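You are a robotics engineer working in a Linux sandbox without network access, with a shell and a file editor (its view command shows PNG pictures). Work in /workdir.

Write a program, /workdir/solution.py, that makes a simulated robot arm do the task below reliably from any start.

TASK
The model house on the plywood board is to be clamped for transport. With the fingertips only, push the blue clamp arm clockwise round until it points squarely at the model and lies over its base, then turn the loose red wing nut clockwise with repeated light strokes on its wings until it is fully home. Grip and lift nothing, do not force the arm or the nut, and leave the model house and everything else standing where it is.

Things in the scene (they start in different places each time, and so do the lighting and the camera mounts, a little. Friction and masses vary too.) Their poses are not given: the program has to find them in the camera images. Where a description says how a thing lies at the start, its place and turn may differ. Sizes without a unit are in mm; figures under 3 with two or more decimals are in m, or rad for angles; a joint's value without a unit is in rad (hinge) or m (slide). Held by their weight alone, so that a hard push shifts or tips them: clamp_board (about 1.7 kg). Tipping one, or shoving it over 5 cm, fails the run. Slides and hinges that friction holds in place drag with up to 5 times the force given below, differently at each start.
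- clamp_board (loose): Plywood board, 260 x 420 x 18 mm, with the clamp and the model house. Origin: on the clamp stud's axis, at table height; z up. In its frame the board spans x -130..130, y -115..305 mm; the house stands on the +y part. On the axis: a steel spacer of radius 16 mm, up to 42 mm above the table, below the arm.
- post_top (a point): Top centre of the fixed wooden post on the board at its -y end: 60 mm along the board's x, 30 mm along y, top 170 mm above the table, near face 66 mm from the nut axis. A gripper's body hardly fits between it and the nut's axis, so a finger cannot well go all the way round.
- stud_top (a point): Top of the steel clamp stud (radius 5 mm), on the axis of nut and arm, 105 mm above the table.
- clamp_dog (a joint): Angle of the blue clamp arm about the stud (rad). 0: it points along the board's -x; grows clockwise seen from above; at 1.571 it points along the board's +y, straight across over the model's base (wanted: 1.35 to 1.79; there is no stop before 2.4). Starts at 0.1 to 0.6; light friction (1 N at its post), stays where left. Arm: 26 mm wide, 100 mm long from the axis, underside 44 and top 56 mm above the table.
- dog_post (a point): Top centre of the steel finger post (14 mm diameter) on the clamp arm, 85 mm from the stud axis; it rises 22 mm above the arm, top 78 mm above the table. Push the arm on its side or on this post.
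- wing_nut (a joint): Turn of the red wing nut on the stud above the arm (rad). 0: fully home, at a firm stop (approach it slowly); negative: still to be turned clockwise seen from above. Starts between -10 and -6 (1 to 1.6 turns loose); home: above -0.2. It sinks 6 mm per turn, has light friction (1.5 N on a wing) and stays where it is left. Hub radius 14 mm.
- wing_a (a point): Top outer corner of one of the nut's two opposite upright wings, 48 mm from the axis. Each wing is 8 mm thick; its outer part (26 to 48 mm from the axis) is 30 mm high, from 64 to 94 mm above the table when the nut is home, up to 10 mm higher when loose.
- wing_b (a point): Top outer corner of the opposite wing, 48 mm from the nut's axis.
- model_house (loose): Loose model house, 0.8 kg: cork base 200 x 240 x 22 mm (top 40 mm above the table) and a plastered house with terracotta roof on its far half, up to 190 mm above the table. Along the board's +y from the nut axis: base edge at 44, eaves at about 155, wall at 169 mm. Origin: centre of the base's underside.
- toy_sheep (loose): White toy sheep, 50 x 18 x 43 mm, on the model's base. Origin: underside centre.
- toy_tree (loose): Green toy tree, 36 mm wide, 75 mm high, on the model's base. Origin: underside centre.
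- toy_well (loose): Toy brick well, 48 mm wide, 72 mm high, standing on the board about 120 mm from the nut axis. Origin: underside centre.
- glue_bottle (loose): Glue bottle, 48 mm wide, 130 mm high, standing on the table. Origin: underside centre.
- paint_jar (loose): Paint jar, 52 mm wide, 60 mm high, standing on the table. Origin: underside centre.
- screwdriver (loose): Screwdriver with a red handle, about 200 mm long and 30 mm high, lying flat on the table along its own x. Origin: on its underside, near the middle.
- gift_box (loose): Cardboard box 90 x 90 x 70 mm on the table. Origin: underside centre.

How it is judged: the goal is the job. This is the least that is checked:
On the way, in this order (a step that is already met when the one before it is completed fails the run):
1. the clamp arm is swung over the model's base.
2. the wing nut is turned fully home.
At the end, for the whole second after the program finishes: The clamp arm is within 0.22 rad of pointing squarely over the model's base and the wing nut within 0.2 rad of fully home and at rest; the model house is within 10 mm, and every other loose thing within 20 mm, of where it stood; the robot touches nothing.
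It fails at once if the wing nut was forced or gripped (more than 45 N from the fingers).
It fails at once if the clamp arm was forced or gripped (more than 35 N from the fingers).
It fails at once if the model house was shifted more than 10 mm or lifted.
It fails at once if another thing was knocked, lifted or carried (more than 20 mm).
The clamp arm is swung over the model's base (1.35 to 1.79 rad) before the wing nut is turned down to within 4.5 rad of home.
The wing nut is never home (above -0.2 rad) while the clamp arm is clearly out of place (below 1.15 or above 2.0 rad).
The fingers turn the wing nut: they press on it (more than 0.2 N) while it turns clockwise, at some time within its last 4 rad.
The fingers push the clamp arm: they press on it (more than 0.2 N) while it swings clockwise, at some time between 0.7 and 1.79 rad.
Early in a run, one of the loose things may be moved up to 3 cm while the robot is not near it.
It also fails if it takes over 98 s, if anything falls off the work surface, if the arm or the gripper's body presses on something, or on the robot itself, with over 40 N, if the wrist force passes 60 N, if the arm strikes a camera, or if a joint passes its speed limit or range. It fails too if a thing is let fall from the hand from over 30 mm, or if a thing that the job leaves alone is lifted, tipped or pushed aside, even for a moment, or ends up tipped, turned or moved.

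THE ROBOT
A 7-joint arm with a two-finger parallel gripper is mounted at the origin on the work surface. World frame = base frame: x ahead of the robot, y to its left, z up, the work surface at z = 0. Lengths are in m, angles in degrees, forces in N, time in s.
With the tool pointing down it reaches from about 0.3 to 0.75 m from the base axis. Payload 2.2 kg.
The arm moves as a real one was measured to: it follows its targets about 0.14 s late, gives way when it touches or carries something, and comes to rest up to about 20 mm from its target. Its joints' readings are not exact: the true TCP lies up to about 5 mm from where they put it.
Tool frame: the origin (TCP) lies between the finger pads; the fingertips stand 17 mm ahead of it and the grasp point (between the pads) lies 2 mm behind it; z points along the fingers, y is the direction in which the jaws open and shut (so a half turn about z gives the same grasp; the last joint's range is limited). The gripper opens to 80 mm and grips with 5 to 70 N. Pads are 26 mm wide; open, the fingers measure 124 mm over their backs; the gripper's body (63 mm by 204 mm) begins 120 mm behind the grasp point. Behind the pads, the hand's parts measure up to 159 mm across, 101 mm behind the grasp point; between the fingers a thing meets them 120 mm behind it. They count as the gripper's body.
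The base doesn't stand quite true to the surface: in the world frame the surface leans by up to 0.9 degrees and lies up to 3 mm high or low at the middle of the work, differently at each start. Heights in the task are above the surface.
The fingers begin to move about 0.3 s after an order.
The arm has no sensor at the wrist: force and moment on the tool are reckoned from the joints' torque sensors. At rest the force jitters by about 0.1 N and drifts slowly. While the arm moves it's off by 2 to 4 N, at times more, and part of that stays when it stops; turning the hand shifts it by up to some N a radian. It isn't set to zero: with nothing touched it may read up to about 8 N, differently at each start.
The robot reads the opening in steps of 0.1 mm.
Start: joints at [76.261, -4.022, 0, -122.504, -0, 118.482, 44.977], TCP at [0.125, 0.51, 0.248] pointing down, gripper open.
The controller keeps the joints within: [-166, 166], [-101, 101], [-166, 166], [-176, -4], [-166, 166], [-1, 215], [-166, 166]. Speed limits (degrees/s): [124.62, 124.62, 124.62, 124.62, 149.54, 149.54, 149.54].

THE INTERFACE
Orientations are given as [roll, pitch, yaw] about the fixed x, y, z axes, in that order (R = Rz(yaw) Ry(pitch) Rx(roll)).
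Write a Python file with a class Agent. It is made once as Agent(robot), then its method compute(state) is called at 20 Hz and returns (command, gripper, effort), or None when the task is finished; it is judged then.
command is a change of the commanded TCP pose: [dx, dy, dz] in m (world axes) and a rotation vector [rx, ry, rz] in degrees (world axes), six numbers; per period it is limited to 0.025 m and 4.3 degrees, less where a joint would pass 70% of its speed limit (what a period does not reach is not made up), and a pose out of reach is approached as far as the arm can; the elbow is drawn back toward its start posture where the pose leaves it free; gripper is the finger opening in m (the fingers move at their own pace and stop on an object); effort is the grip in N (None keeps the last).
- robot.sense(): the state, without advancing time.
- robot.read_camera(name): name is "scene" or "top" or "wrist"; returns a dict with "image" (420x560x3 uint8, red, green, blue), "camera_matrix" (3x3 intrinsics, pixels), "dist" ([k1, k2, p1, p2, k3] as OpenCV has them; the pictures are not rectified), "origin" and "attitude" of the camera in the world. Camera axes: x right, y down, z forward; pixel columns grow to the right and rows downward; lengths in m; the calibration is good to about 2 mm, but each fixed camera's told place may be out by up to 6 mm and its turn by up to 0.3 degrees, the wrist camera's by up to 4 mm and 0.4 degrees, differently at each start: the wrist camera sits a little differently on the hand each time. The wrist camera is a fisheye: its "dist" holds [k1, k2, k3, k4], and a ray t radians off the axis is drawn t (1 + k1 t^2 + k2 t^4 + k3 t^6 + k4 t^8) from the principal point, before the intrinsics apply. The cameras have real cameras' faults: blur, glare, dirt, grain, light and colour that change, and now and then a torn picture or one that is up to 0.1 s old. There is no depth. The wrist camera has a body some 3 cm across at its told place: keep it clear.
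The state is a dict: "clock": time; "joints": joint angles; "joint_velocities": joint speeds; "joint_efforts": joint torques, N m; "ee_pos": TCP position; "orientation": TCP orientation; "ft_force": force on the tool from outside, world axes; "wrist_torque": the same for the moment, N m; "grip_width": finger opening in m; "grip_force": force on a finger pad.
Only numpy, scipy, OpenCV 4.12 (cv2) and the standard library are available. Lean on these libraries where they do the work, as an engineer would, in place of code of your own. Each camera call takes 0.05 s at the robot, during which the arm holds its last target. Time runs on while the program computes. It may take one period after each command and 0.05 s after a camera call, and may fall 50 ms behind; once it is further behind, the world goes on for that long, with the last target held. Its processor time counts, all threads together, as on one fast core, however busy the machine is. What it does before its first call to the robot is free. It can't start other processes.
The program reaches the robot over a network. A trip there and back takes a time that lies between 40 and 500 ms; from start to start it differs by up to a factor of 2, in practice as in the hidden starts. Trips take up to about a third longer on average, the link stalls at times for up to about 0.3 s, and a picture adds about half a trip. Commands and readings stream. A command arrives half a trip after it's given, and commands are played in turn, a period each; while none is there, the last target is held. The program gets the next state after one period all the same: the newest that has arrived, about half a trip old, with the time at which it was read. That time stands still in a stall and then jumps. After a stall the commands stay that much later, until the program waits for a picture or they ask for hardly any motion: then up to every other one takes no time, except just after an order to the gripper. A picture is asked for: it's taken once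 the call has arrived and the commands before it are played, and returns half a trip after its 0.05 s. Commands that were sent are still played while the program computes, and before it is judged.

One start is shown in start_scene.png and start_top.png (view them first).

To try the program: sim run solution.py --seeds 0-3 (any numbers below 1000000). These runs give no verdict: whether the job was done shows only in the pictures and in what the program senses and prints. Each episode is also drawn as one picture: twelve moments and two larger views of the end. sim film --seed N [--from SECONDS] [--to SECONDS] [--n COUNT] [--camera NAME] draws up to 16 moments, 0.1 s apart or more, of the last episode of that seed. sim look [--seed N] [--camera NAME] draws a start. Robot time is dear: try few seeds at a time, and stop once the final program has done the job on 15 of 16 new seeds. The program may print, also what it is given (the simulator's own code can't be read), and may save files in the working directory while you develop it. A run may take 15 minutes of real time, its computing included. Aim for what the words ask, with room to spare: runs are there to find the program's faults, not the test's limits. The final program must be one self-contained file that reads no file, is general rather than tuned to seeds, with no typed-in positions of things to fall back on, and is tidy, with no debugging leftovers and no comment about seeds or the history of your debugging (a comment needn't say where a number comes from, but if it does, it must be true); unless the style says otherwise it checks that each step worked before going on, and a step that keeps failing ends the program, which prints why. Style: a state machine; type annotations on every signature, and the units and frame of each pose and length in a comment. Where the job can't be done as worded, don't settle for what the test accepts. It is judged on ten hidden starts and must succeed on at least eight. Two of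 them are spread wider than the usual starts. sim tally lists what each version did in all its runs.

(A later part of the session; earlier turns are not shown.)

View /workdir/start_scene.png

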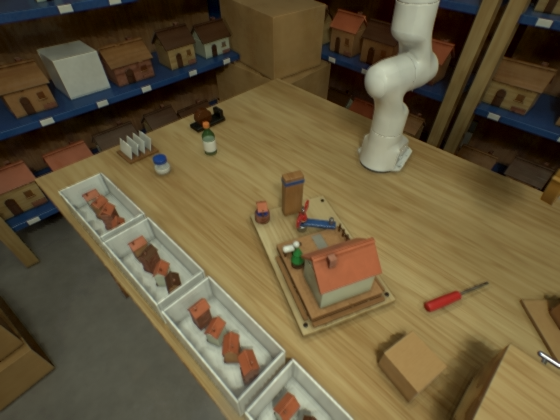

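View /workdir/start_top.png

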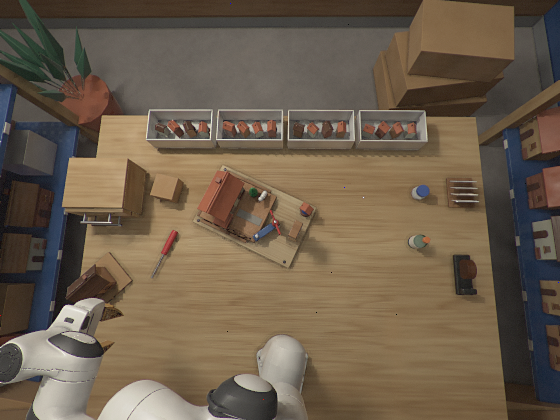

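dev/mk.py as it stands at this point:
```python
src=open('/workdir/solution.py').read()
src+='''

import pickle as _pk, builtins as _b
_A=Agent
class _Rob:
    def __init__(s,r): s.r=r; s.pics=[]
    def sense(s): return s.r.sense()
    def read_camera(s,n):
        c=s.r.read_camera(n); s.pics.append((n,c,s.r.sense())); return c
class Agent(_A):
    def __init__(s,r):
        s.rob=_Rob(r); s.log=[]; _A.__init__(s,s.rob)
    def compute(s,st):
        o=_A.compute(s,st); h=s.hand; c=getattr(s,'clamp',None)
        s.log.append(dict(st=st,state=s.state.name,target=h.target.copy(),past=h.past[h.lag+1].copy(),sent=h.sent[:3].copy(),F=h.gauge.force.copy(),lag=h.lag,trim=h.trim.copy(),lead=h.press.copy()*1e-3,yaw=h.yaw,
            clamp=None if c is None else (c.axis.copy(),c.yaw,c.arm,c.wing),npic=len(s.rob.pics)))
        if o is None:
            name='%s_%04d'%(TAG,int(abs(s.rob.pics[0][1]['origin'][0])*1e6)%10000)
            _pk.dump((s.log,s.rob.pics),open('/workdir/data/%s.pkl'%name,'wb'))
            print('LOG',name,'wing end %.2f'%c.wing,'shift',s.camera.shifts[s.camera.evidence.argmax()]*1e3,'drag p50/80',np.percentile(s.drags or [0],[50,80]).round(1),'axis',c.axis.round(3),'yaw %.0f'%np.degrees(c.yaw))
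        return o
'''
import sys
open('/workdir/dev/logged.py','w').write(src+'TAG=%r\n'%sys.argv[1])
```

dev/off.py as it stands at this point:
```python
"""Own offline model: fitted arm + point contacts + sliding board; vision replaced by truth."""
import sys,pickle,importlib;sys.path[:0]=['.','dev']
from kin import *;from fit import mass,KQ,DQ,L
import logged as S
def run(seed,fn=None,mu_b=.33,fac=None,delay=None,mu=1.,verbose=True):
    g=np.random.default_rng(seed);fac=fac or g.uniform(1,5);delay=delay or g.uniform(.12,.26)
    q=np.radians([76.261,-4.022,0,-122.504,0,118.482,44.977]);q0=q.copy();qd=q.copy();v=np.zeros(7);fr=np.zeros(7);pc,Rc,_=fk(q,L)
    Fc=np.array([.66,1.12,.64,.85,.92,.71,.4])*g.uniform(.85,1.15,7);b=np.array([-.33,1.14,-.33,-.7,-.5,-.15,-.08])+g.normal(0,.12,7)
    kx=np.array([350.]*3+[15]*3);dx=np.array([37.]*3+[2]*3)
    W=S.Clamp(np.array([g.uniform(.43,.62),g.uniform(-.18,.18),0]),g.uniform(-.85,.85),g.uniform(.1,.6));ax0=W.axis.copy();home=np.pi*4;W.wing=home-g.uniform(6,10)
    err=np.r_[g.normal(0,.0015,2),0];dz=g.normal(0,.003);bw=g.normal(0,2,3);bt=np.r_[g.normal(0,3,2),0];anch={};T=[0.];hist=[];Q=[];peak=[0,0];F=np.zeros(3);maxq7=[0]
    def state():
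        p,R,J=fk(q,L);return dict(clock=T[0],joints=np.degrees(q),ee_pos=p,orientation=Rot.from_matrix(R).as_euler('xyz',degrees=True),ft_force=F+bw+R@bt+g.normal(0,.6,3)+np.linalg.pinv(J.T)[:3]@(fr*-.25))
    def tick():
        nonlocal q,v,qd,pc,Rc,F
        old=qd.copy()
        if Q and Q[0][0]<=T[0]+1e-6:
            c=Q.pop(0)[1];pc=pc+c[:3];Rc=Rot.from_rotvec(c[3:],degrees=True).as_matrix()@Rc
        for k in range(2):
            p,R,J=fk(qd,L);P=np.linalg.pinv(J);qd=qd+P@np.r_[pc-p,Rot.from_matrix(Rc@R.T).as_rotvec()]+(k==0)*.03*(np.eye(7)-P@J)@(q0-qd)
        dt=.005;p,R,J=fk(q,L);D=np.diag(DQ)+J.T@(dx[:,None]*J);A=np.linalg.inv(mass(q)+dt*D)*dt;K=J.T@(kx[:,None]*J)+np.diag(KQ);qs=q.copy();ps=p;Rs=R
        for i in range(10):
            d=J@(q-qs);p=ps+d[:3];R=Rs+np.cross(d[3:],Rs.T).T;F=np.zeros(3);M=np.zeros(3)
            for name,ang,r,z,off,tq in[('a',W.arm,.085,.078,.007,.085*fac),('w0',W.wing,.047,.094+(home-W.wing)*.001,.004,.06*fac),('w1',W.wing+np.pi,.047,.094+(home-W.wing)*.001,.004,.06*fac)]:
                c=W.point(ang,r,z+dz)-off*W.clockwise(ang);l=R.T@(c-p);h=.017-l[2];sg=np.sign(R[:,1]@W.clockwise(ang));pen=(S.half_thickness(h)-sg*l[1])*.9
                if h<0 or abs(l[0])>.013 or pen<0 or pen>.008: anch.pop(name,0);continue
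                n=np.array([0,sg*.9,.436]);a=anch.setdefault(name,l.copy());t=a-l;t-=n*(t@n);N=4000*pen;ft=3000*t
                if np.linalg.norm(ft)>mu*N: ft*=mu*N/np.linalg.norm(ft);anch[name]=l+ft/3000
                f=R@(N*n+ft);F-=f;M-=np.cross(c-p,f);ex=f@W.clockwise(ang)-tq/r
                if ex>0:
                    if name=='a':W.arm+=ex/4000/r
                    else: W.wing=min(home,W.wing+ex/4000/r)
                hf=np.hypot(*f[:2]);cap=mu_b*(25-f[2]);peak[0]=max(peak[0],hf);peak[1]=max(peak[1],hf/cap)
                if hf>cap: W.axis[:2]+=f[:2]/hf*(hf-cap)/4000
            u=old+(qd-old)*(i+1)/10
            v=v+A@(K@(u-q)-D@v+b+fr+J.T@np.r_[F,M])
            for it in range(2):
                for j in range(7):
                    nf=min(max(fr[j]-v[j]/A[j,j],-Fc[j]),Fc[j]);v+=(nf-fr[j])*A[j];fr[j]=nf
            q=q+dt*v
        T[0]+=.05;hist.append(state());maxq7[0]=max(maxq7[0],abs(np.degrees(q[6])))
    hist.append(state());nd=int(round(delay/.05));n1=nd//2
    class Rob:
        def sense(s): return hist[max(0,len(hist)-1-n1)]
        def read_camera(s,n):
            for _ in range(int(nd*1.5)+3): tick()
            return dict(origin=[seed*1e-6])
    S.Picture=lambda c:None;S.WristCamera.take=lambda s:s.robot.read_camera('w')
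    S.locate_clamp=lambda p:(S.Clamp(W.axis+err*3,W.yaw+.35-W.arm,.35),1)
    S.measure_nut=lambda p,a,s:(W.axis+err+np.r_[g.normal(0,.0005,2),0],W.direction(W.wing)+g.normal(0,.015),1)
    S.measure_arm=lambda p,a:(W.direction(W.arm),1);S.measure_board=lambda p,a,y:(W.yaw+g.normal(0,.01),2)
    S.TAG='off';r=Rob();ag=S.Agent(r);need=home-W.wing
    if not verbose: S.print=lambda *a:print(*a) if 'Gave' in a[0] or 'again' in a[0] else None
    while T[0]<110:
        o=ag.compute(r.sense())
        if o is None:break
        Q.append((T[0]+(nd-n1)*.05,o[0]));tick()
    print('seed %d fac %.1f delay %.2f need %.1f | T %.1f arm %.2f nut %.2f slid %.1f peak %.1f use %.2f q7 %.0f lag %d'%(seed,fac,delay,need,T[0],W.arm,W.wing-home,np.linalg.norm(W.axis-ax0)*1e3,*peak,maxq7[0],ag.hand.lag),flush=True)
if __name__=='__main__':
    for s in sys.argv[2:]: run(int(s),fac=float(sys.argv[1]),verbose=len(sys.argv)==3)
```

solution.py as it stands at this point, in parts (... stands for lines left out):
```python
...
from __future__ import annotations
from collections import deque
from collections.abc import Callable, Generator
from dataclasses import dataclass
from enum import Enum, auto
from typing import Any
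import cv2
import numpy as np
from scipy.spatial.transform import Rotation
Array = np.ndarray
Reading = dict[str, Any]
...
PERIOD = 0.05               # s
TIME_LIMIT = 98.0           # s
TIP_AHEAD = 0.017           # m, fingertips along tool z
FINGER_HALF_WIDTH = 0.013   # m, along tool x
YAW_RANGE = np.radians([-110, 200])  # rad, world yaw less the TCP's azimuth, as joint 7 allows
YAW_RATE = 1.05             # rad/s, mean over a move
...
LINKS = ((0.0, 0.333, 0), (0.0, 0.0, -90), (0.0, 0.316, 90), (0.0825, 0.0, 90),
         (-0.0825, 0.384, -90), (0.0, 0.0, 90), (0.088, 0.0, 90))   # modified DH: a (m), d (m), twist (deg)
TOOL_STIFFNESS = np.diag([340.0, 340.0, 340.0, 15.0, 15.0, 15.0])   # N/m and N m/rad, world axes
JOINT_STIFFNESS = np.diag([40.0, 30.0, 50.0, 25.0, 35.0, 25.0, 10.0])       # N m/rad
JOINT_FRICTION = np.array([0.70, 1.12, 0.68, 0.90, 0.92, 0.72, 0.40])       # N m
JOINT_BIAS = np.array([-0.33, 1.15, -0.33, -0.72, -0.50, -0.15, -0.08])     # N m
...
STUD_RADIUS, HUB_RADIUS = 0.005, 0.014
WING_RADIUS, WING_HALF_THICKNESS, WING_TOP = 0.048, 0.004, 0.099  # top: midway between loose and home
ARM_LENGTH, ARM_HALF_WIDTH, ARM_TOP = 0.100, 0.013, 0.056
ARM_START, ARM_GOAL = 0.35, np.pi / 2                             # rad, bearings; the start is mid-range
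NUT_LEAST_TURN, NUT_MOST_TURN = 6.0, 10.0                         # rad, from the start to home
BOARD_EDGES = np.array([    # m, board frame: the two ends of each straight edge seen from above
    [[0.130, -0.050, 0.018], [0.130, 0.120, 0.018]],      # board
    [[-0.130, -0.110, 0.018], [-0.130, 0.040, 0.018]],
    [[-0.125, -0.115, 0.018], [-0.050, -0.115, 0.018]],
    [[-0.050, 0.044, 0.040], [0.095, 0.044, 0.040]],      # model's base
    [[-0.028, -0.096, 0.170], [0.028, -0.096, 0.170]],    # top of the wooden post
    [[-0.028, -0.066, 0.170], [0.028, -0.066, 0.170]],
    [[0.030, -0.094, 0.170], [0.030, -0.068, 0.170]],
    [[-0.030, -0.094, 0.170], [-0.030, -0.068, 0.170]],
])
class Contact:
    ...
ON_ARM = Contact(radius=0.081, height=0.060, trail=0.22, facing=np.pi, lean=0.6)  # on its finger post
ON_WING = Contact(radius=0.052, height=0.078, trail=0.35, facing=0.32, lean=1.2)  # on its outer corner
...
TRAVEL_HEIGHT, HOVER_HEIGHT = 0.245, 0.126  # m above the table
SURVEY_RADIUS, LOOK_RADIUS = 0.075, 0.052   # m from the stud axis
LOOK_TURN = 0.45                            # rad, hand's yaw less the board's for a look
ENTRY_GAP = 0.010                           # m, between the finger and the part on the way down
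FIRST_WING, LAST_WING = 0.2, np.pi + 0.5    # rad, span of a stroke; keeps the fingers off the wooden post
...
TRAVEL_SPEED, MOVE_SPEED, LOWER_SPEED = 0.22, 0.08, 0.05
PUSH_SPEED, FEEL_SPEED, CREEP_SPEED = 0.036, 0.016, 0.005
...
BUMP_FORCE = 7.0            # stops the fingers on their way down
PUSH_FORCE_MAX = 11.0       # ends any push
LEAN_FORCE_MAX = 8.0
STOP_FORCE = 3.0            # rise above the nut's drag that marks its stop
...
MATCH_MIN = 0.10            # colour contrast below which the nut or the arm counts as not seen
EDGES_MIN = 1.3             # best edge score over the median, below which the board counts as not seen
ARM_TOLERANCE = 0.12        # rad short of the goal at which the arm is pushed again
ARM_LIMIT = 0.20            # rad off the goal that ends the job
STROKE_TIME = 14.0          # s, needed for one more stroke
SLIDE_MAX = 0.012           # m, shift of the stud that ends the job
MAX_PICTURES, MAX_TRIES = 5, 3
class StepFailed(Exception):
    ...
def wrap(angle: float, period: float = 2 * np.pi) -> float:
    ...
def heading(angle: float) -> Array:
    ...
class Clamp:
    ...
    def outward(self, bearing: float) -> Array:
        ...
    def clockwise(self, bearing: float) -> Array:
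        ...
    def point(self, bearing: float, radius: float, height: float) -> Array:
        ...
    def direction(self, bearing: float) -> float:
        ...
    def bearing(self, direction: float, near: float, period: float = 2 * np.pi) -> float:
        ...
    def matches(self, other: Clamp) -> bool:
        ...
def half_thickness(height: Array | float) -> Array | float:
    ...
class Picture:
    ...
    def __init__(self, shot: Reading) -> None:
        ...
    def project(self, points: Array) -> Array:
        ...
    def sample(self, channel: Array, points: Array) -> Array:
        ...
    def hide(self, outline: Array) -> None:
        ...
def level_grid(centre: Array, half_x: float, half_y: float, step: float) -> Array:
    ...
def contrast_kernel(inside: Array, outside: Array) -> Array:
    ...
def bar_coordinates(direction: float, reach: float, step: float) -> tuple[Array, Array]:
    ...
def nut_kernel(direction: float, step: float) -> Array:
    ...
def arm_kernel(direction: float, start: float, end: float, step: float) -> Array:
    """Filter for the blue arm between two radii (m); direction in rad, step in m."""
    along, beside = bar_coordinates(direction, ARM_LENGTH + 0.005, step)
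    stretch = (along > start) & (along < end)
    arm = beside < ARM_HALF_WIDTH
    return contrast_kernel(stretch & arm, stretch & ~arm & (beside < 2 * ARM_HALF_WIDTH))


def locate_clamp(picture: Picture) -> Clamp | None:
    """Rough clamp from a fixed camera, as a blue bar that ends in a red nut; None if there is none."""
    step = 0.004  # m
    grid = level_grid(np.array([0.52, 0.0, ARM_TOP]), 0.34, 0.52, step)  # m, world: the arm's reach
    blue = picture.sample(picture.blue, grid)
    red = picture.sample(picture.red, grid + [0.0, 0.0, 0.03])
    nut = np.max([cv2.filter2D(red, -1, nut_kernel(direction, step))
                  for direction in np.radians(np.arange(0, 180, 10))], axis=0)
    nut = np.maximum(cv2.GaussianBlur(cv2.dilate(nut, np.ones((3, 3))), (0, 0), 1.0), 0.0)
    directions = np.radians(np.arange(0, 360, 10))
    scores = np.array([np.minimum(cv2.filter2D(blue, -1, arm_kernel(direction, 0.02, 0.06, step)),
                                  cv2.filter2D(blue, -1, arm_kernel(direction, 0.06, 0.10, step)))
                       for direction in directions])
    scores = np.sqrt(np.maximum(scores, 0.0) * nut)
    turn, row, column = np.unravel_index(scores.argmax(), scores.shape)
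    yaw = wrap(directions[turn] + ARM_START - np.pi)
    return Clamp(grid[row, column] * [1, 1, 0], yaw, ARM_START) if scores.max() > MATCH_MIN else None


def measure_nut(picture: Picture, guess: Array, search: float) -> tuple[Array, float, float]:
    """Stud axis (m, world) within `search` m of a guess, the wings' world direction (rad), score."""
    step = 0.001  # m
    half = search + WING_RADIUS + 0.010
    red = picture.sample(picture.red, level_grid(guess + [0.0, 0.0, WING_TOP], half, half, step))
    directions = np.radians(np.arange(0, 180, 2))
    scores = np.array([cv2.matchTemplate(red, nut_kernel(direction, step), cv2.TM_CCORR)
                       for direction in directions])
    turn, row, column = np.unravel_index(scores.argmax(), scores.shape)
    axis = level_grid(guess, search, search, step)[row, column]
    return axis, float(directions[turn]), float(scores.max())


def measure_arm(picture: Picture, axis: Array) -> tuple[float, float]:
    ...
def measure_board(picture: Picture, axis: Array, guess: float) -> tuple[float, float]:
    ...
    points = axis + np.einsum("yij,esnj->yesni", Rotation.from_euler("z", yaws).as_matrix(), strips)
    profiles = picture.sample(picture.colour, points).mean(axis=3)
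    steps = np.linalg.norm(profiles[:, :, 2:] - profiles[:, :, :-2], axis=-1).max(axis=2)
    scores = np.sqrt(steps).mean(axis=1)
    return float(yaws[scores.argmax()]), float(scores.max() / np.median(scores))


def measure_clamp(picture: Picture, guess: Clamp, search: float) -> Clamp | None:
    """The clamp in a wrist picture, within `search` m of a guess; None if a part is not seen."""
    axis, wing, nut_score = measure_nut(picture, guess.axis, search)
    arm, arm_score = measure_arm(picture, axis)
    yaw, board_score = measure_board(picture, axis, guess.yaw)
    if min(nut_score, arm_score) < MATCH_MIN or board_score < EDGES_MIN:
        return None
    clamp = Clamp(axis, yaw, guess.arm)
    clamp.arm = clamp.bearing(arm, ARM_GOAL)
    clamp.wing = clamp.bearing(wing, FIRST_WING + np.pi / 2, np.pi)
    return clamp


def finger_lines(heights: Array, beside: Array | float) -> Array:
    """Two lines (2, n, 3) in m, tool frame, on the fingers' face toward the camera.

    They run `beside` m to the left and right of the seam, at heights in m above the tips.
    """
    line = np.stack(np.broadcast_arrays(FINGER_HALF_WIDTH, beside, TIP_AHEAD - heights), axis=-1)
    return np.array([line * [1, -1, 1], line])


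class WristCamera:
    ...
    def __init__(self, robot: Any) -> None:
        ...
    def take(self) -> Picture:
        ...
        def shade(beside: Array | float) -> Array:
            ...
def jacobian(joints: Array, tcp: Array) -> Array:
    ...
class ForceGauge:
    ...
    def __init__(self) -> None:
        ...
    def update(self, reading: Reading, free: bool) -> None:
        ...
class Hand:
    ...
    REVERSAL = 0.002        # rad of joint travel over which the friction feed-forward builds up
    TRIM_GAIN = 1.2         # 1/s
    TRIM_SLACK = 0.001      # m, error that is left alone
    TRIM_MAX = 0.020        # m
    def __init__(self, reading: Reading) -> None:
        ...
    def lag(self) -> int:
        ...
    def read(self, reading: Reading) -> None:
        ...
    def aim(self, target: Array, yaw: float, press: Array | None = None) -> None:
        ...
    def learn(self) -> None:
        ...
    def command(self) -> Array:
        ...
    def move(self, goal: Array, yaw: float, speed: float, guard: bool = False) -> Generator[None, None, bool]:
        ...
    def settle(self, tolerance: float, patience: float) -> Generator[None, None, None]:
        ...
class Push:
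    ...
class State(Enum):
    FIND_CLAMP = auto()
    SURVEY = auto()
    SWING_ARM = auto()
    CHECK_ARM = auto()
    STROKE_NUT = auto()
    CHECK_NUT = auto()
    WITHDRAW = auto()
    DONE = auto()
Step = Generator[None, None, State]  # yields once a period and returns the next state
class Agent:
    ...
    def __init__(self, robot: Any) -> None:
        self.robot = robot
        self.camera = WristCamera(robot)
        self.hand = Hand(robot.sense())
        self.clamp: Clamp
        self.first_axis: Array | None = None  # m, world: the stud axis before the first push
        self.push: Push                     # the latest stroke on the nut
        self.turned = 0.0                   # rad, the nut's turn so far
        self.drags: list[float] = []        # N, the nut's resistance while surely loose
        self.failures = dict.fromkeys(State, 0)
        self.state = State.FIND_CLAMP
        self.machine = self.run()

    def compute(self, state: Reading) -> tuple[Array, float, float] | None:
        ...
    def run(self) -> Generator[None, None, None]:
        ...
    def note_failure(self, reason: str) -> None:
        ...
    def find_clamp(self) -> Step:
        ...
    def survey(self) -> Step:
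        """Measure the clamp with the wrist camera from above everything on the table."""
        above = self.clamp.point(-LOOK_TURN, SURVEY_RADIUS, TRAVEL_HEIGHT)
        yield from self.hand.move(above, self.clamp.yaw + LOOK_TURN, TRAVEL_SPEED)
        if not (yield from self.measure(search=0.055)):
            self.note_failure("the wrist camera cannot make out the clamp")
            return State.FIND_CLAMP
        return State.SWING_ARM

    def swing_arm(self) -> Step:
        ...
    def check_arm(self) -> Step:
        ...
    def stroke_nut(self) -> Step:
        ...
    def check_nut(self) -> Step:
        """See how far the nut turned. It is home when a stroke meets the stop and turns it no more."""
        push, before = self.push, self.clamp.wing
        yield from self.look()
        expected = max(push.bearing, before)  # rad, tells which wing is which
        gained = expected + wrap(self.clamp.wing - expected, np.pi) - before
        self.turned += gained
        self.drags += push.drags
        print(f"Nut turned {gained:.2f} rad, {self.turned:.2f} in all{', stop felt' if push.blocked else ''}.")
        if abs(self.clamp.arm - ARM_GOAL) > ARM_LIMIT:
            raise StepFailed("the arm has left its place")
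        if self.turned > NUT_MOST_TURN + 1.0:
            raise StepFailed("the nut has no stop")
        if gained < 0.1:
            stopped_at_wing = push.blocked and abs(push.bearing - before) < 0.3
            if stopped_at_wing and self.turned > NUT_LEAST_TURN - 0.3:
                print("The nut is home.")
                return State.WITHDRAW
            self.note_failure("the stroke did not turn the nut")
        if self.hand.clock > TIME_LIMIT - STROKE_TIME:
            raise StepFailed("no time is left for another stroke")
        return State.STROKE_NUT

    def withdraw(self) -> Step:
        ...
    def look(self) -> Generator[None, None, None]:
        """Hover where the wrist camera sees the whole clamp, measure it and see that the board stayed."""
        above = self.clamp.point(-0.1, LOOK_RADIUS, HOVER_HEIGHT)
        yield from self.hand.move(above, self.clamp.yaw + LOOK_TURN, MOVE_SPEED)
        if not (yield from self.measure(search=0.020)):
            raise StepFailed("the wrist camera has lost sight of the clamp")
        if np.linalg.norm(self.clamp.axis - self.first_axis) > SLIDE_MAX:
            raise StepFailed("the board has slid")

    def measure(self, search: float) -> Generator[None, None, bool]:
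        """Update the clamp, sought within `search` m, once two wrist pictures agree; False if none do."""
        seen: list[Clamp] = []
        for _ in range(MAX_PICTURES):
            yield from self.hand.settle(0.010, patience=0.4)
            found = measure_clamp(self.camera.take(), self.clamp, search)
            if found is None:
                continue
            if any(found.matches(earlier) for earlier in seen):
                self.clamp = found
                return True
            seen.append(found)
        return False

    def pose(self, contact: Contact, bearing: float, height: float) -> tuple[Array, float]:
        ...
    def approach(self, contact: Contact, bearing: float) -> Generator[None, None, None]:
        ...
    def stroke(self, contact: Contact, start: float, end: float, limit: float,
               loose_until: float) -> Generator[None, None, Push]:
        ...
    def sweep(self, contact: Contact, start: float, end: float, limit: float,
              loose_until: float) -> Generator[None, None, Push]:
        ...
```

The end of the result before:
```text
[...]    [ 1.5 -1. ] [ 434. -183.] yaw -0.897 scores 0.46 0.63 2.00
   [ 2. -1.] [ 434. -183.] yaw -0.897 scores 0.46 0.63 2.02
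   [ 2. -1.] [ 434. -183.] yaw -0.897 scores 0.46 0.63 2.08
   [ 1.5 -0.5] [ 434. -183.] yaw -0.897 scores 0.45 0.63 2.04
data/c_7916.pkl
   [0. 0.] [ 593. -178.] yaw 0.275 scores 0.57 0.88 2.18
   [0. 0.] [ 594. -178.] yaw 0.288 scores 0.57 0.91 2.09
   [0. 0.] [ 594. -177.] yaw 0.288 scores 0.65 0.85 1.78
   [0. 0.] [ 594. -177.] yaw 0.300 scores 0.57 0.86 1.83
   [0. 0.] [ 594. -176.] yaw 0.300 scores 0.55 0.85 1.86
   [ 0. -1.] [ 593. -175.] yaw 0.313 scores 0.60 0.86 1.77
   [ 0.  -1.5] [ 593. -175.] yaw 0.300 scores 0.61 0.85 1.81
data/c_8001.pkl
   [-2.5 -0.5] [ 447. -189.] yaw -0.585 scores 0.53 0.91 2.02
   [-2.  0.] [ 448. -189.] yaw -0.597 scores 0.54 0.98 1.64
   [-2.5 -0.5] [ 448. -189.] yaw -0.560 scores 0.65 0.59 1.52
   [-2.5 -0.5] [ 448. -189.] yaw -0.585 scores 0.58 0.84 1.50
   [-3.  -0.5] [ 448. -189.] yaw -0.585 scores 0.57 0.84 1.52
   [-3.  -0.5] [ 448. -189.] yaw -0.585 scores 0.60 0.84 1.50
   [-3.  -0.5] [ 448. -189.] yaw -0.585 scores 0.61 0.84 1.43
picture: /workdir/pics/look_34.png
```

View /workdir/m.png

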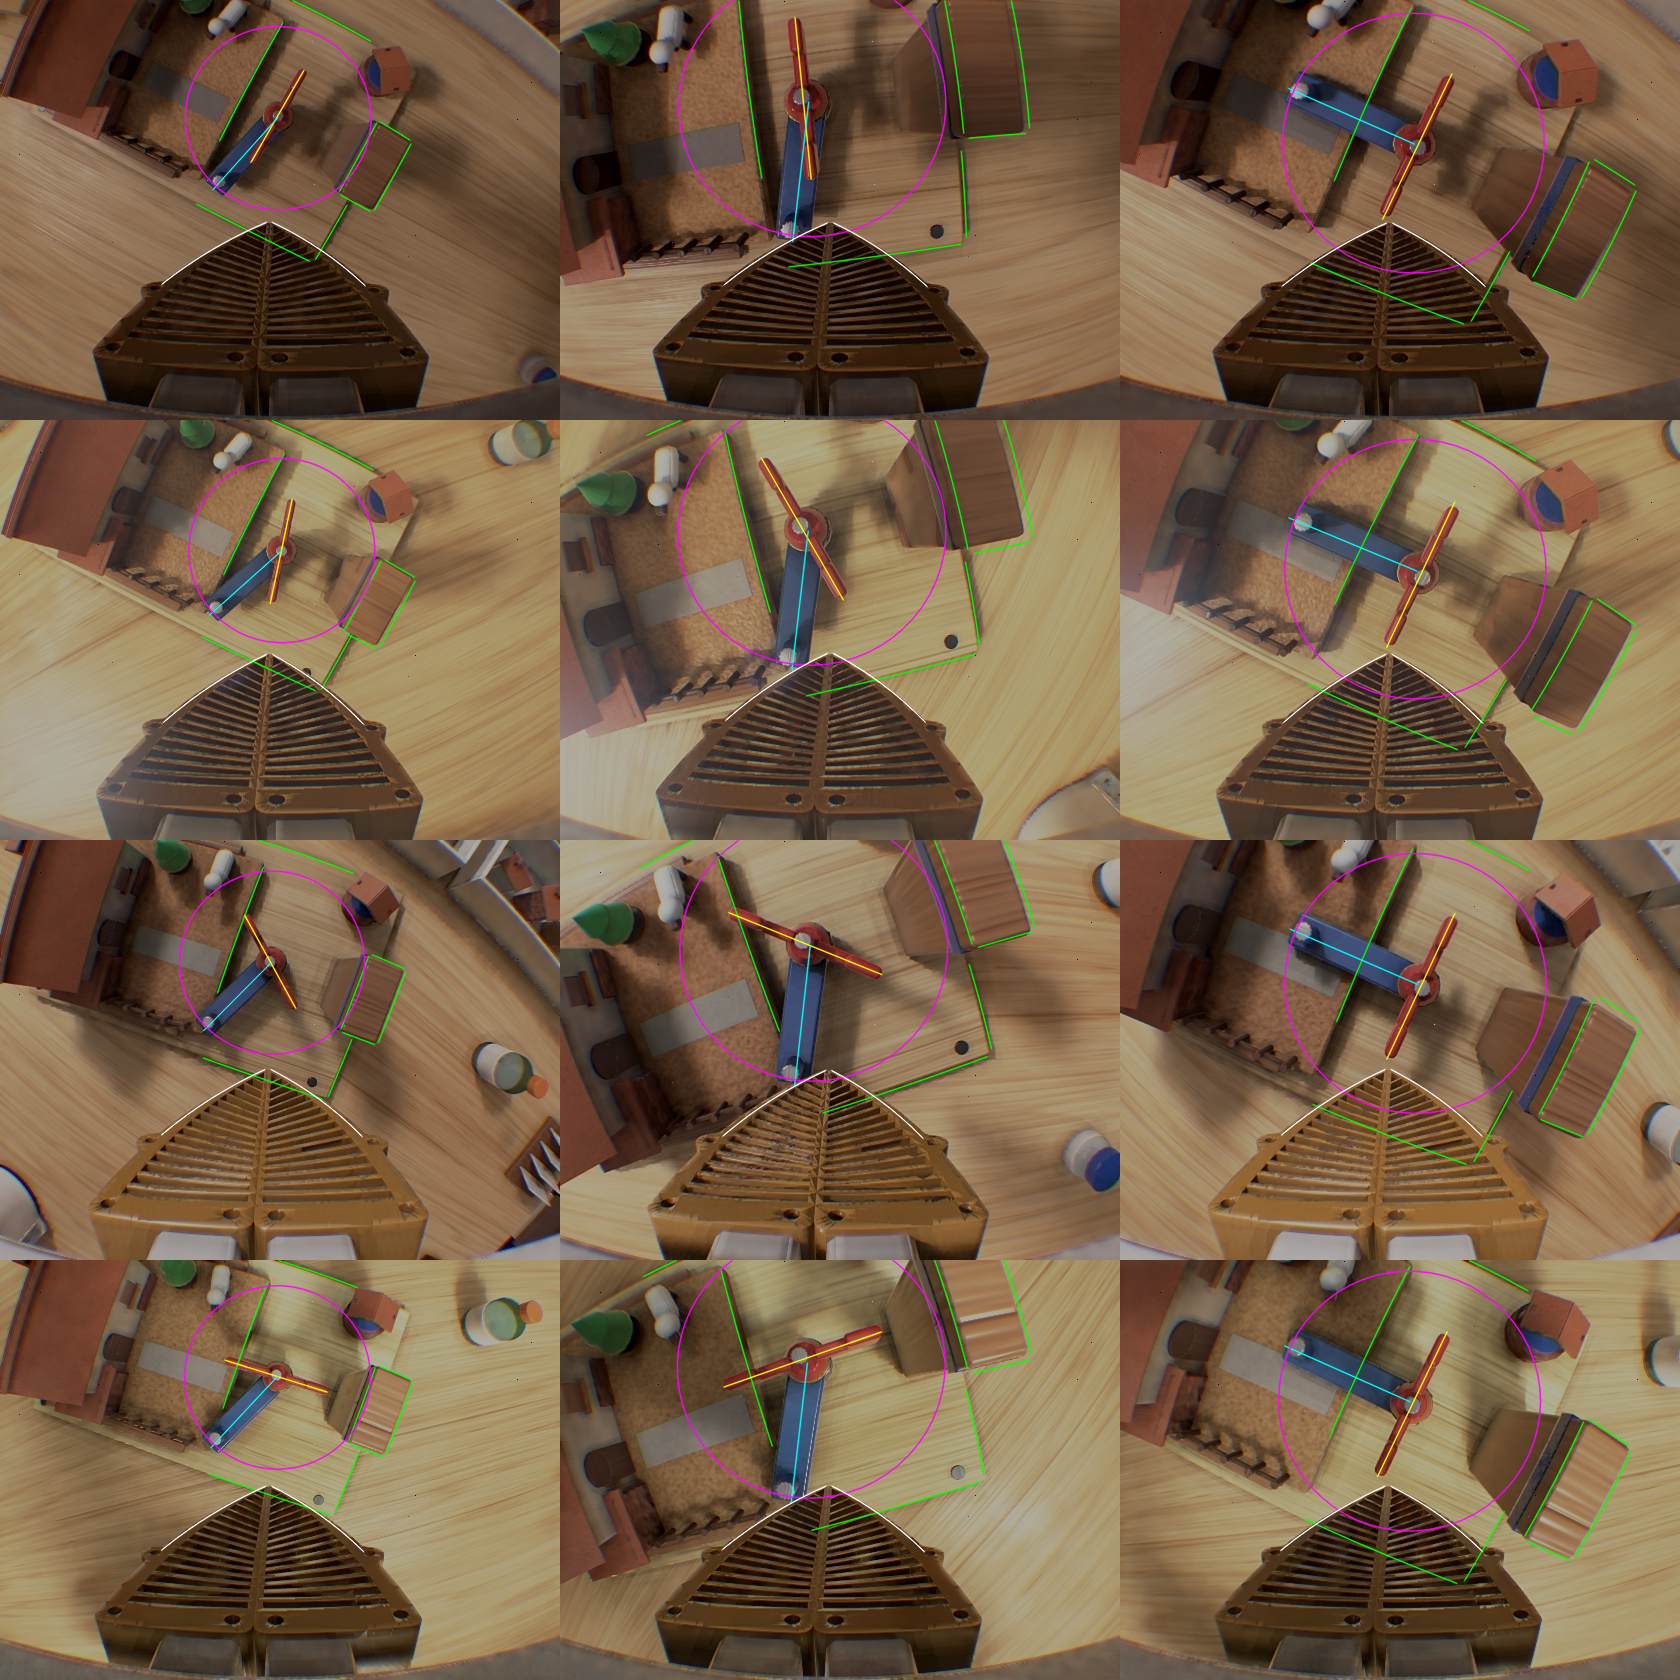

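```bash
cd /workdir; python3 - <<'E'
s=open('solution.py').read()
def rep(a,b,new):
    global s
    i=s.index(a);j=s.index(b,i) if b else len(s);s=s[:i]+new+s[j:]
def sub(a,b):
    global s
    assert a in s,a
    s=s.replace(a,b)
rep("def measure_clamp","def finger_lines",'''def measure_clamp(picture: Picture, guess: Clamp, search: float, with_board: bool) -> Clamp | None:
    """The clamp in a wrist picture, within `search` m of a guess; None if a part is not seen.

    The board's yaw is measured only `with_board`, which needs a view from the travel height.
    """
    axis, wing, nut_score = measure_nut(picture, guess.axis, search)
    arm, arm_score = measure_arm(picture, axis)
    if min(nut_score, arm_score) < MATCH_MIN:
        return None
    clamp = Clamp(axis, guess.yaw, guess.arm)
    if with_board:
        clamp.yaw, board_score = measure_board(picture, axis, wrap(arm + ARM_START - np.pi))
        if board_score < EDGES_MIN:
            return None
    clamp.arm = clamp.bearing(arm, ARM_GOAL)
    clamp.wing = clamp.bearing(wing, FIRST_WING + np.pi / 2, np.pi)
    return clamp


''')
sub("self.measure(search=0.055)","self.measure(search=0.055, with_board=True)")
sub("def measure(self, search: float) ->","def measure(self, search: float, with_board: bool = False) ->")
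sub("self.clamp, search)","self.clamp, search, with_board)")
sub('''        if np.linalg.norm(self.clamp.axis - self.first_axis) > SLIDE_MAX:
''','''        self.slide = float(np.linalg.norm(self.clamp.axis - self.first_axis))
        if self.slide > SLIDE_MAX:
''')
sub('''        self.push: Push ''','''        self.slide = 0.0                    # m, how far the stud has shifted since
        self.push: Push ''')
sub('''print("The nut is home.")''','''print(f"The nut is home with its wings at {self.clamp.wing:.2f} rad; the arm is at "
                      f"{self.clamp.arm:.2f} rad and the stud has shifted {1000 * self.slide:.0f} mm.")''')
open('solution.py','w').write(s)
E
cat > dev/ttest.py <<'E'
import sys,pickle,glob;sys.path.insert(0,'.')
import solution as S;from solution import *
src=open('solution.py').read();i=src.index('def locate_clamp');j=src.index('def measure_nut')
exec(src[i:j].replace("    return Clamp(grid","    m=scores.max(0).copy();m[np.linalg.norm(grid-grid[row,column],axis=-1)<.05]=0;print('best %.2f next %.2f'%(scores.max(),m.max()),grid[row,column,:2].round(2),round(np.degrees(yaw)))\n    return Clamp(grid"))
c=dict(pickle.load(open('data/dump0.pkl','rb'))[0][1]);T=[]
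for k in list(range(1,9))+list(range(11,35)):
    c['image']=cv2.imread(f'pics/look_{k}.png')[...,::-1].copy();p=Picture(c);cl=locate_clamp(p)
    uv=p.project(np.array([cl.point(.35,0,.056),cl.point(.35,.1,.056)])).astype(int);im=c['image'];cv2.circle(im,tuple(map(int,uv[0])),20,(0,255,0));cv2.line(im,*[tuple(map(int,u)) for u in uv],(255,255,0))
    T.append(im[110:310,160:390])
cv2.imwrite('m.png',np.vstack([np.hstack(T[i:i+8]) for i in range(0,32,8)])[...,::-1])
E
python3 dev/ttest.py
sed -i 's/S.locate_clamp=lambda p:(S.Clamp(W.axis+err\*3,W.yaw+.35-W.arm,.35),1)/S.locate_clamp=lambda p:S.Clamp(W.axis+err*3,W.yaw+.35-W.arm,.35)/; s/g.uniform(.43,.62),g.uniform(-.18,.18),0\]),g.uniform(-.85,.85)/g.choice([.39,.64]),g.choice([-.22,.22]),0]),g.choice([-1.05,1.05])/' dev/off.py; python3 dev/mk.py off
export OMP_NUM_THREADS=1; (python3 dev/off.py 1.7 1 2 3 & python3 dev/off.py 1.7 4 5 6 & python3 dev/off.py 5 7 8 9 & python3 dev/off.py 4 10 11 12; wait)
```

View /workdir/m.png

```text
best 0.30 next 0.18 [ 0.52 -0.03] 40
best 0.43 next 0.18 [0.52 0.14] 30
best 0.38 next 0.17 [ 0.45 -0.21] -50
best 0.36 next 0.15 [ 0.62 -0.17] 10
best 0.39 next 0.18 [ 0.44 -0.18] -40
best 0.37 next 0.14 [0.57 0.08] 0
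best 0.37 next 0.18 [ 0.46 -0.16] 10
best 0.38 next 0.15 [0.51 0.08] 10
best 0.36 next 0.17 [ 0.61 -0.17] 20
best 0.34 next 0.15 [0.53 0.1 ] 20
best 0.33 next 0.14 [ 0.58 -0.14] 10
best 0.34 next 0.14 [0.52 0.02] 10
best 0.36 next 0.17 [ 0.56 -0.12] -10
best 0.32 next 0.14 [ 0.53 -0.09] 0
best 0.37 next 0.17 [ 0.53 -0.2 ] 20
best 0.38 next 0.17 [ 0.48 -0.19] -40
best 0.34 next 0.15 [ 0.6  -0.13] 10
best 0.40 next 0.17 [0.49 0.03] 30
best 0.32 next 0.14 [ 0.56 -0.16] -10
best 0.36 next 0.17 [ 0.54 -0.24] -10
best 0.35 next 0.15 [ 0.56 -0.14] -10
best 0.41 next 0.19 [ 0.56 -0.15] -20
best 0.36 next 0.19 [ 0.6  -0.05] 20
best 0.37 next 0.15 [ 0.56 -0.18] 20
best 0.36 next 0.18 [0.58 0.02] -10
best 0.36 next 0.17 [ 0.5  -0.15] -20
best 0.35 next 0.16 [ 0.44 -0.21] -30
best 0.16 next 0.14 [ 0.5  -0.01] 20
best 0.38 next 0.18 [ 0.49 -0.17] -20
best 0.31 next 0.13 [ 0.58 -0.02] 20
best 0.26 next 0.15 [0.56 0.02] 30
best 0.41 next 0.17 [ 0.59 -0.09] 10
seed 4 fac 1.7 delay 0.25 need 6.7 | T 61.2 arm 1.55 nut 0.00 slid 0.1 peak 9.6 use 1.00 q7 158 lag 7
seed 10 fac 4.0 delay 0.25 need 6.6 | T 61.4 arm 1.56 nut 0.00 slid 0.0 peak 9.0 use 0.85 q7 123 lag 7
seed 1 fac 1.7 delay 0.19 need 6.8 | T 61.2 arm 1.50 nut 0.00 slid 0.0 peak 8.6 use 0.82 q7 118 lag 6
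seed 7 fac 5.0 delay 0.21 need 8.5 | T 66.6 arm 1.55 nut 0.00 slid 2.0 peak 11.0 use 1.01 q7 147 lag 6
seed 2 fac 1.7 delay 0.16 need 7.6 | T 60.4 arm 1.61 nut 0.00 slid 0.0 peak 6.7 use 0.65 q7 123 lag 5
seed 5 fac 1.7 delay 0.23 need 8.7 | T 66.0 arm 1.45 nut 0.00 slid 0.0 peak 8.5 use 0.92 q7 146 lag 7
CHECK_ARM: the arm is short of the model; trying again.
seed 11 fac 4.0 delay 0.14 need 9.3 | T 82.2 arm 1.51 nut 0.00 slid 0.7 peak 10.2 use 1.00 q7 158 lag 5
seed 8 fac 5.0 delay 0.17 need 8.4 | T 70.1 arm 1.54 nut 0.00 slid 6.5 peak 10.8 use 1.01 q7 140 lag 6
seed 3 fac 1.7 delay 0.13 need 8.8 | T 63.6 arm 1.64 nut 0.00 slid 0.0 peak 7.2 use 0.76 q7 142 lag 5
seed 12 fac 4.0 delay 0.16 need 7.0 | T 60.6 arm 1.55 nut 0.00 slid 0.0 peak 11.4 use 0.99 q7 118 lag 4
seed 6 fac 1.7 delay 0.20 need 9.4 | T 77.8 arm 1.48 nut 0.00 slid 0.0 peak 8.8 use 0.95 q7 146 lag 6
seed 9 fac 5.0 delay 0.24 need 7.2 | T 62.5 arm 1.59 nut 0.00 slid 0.0 peak 10.5 use 0.96 q7 117 lag 7
```

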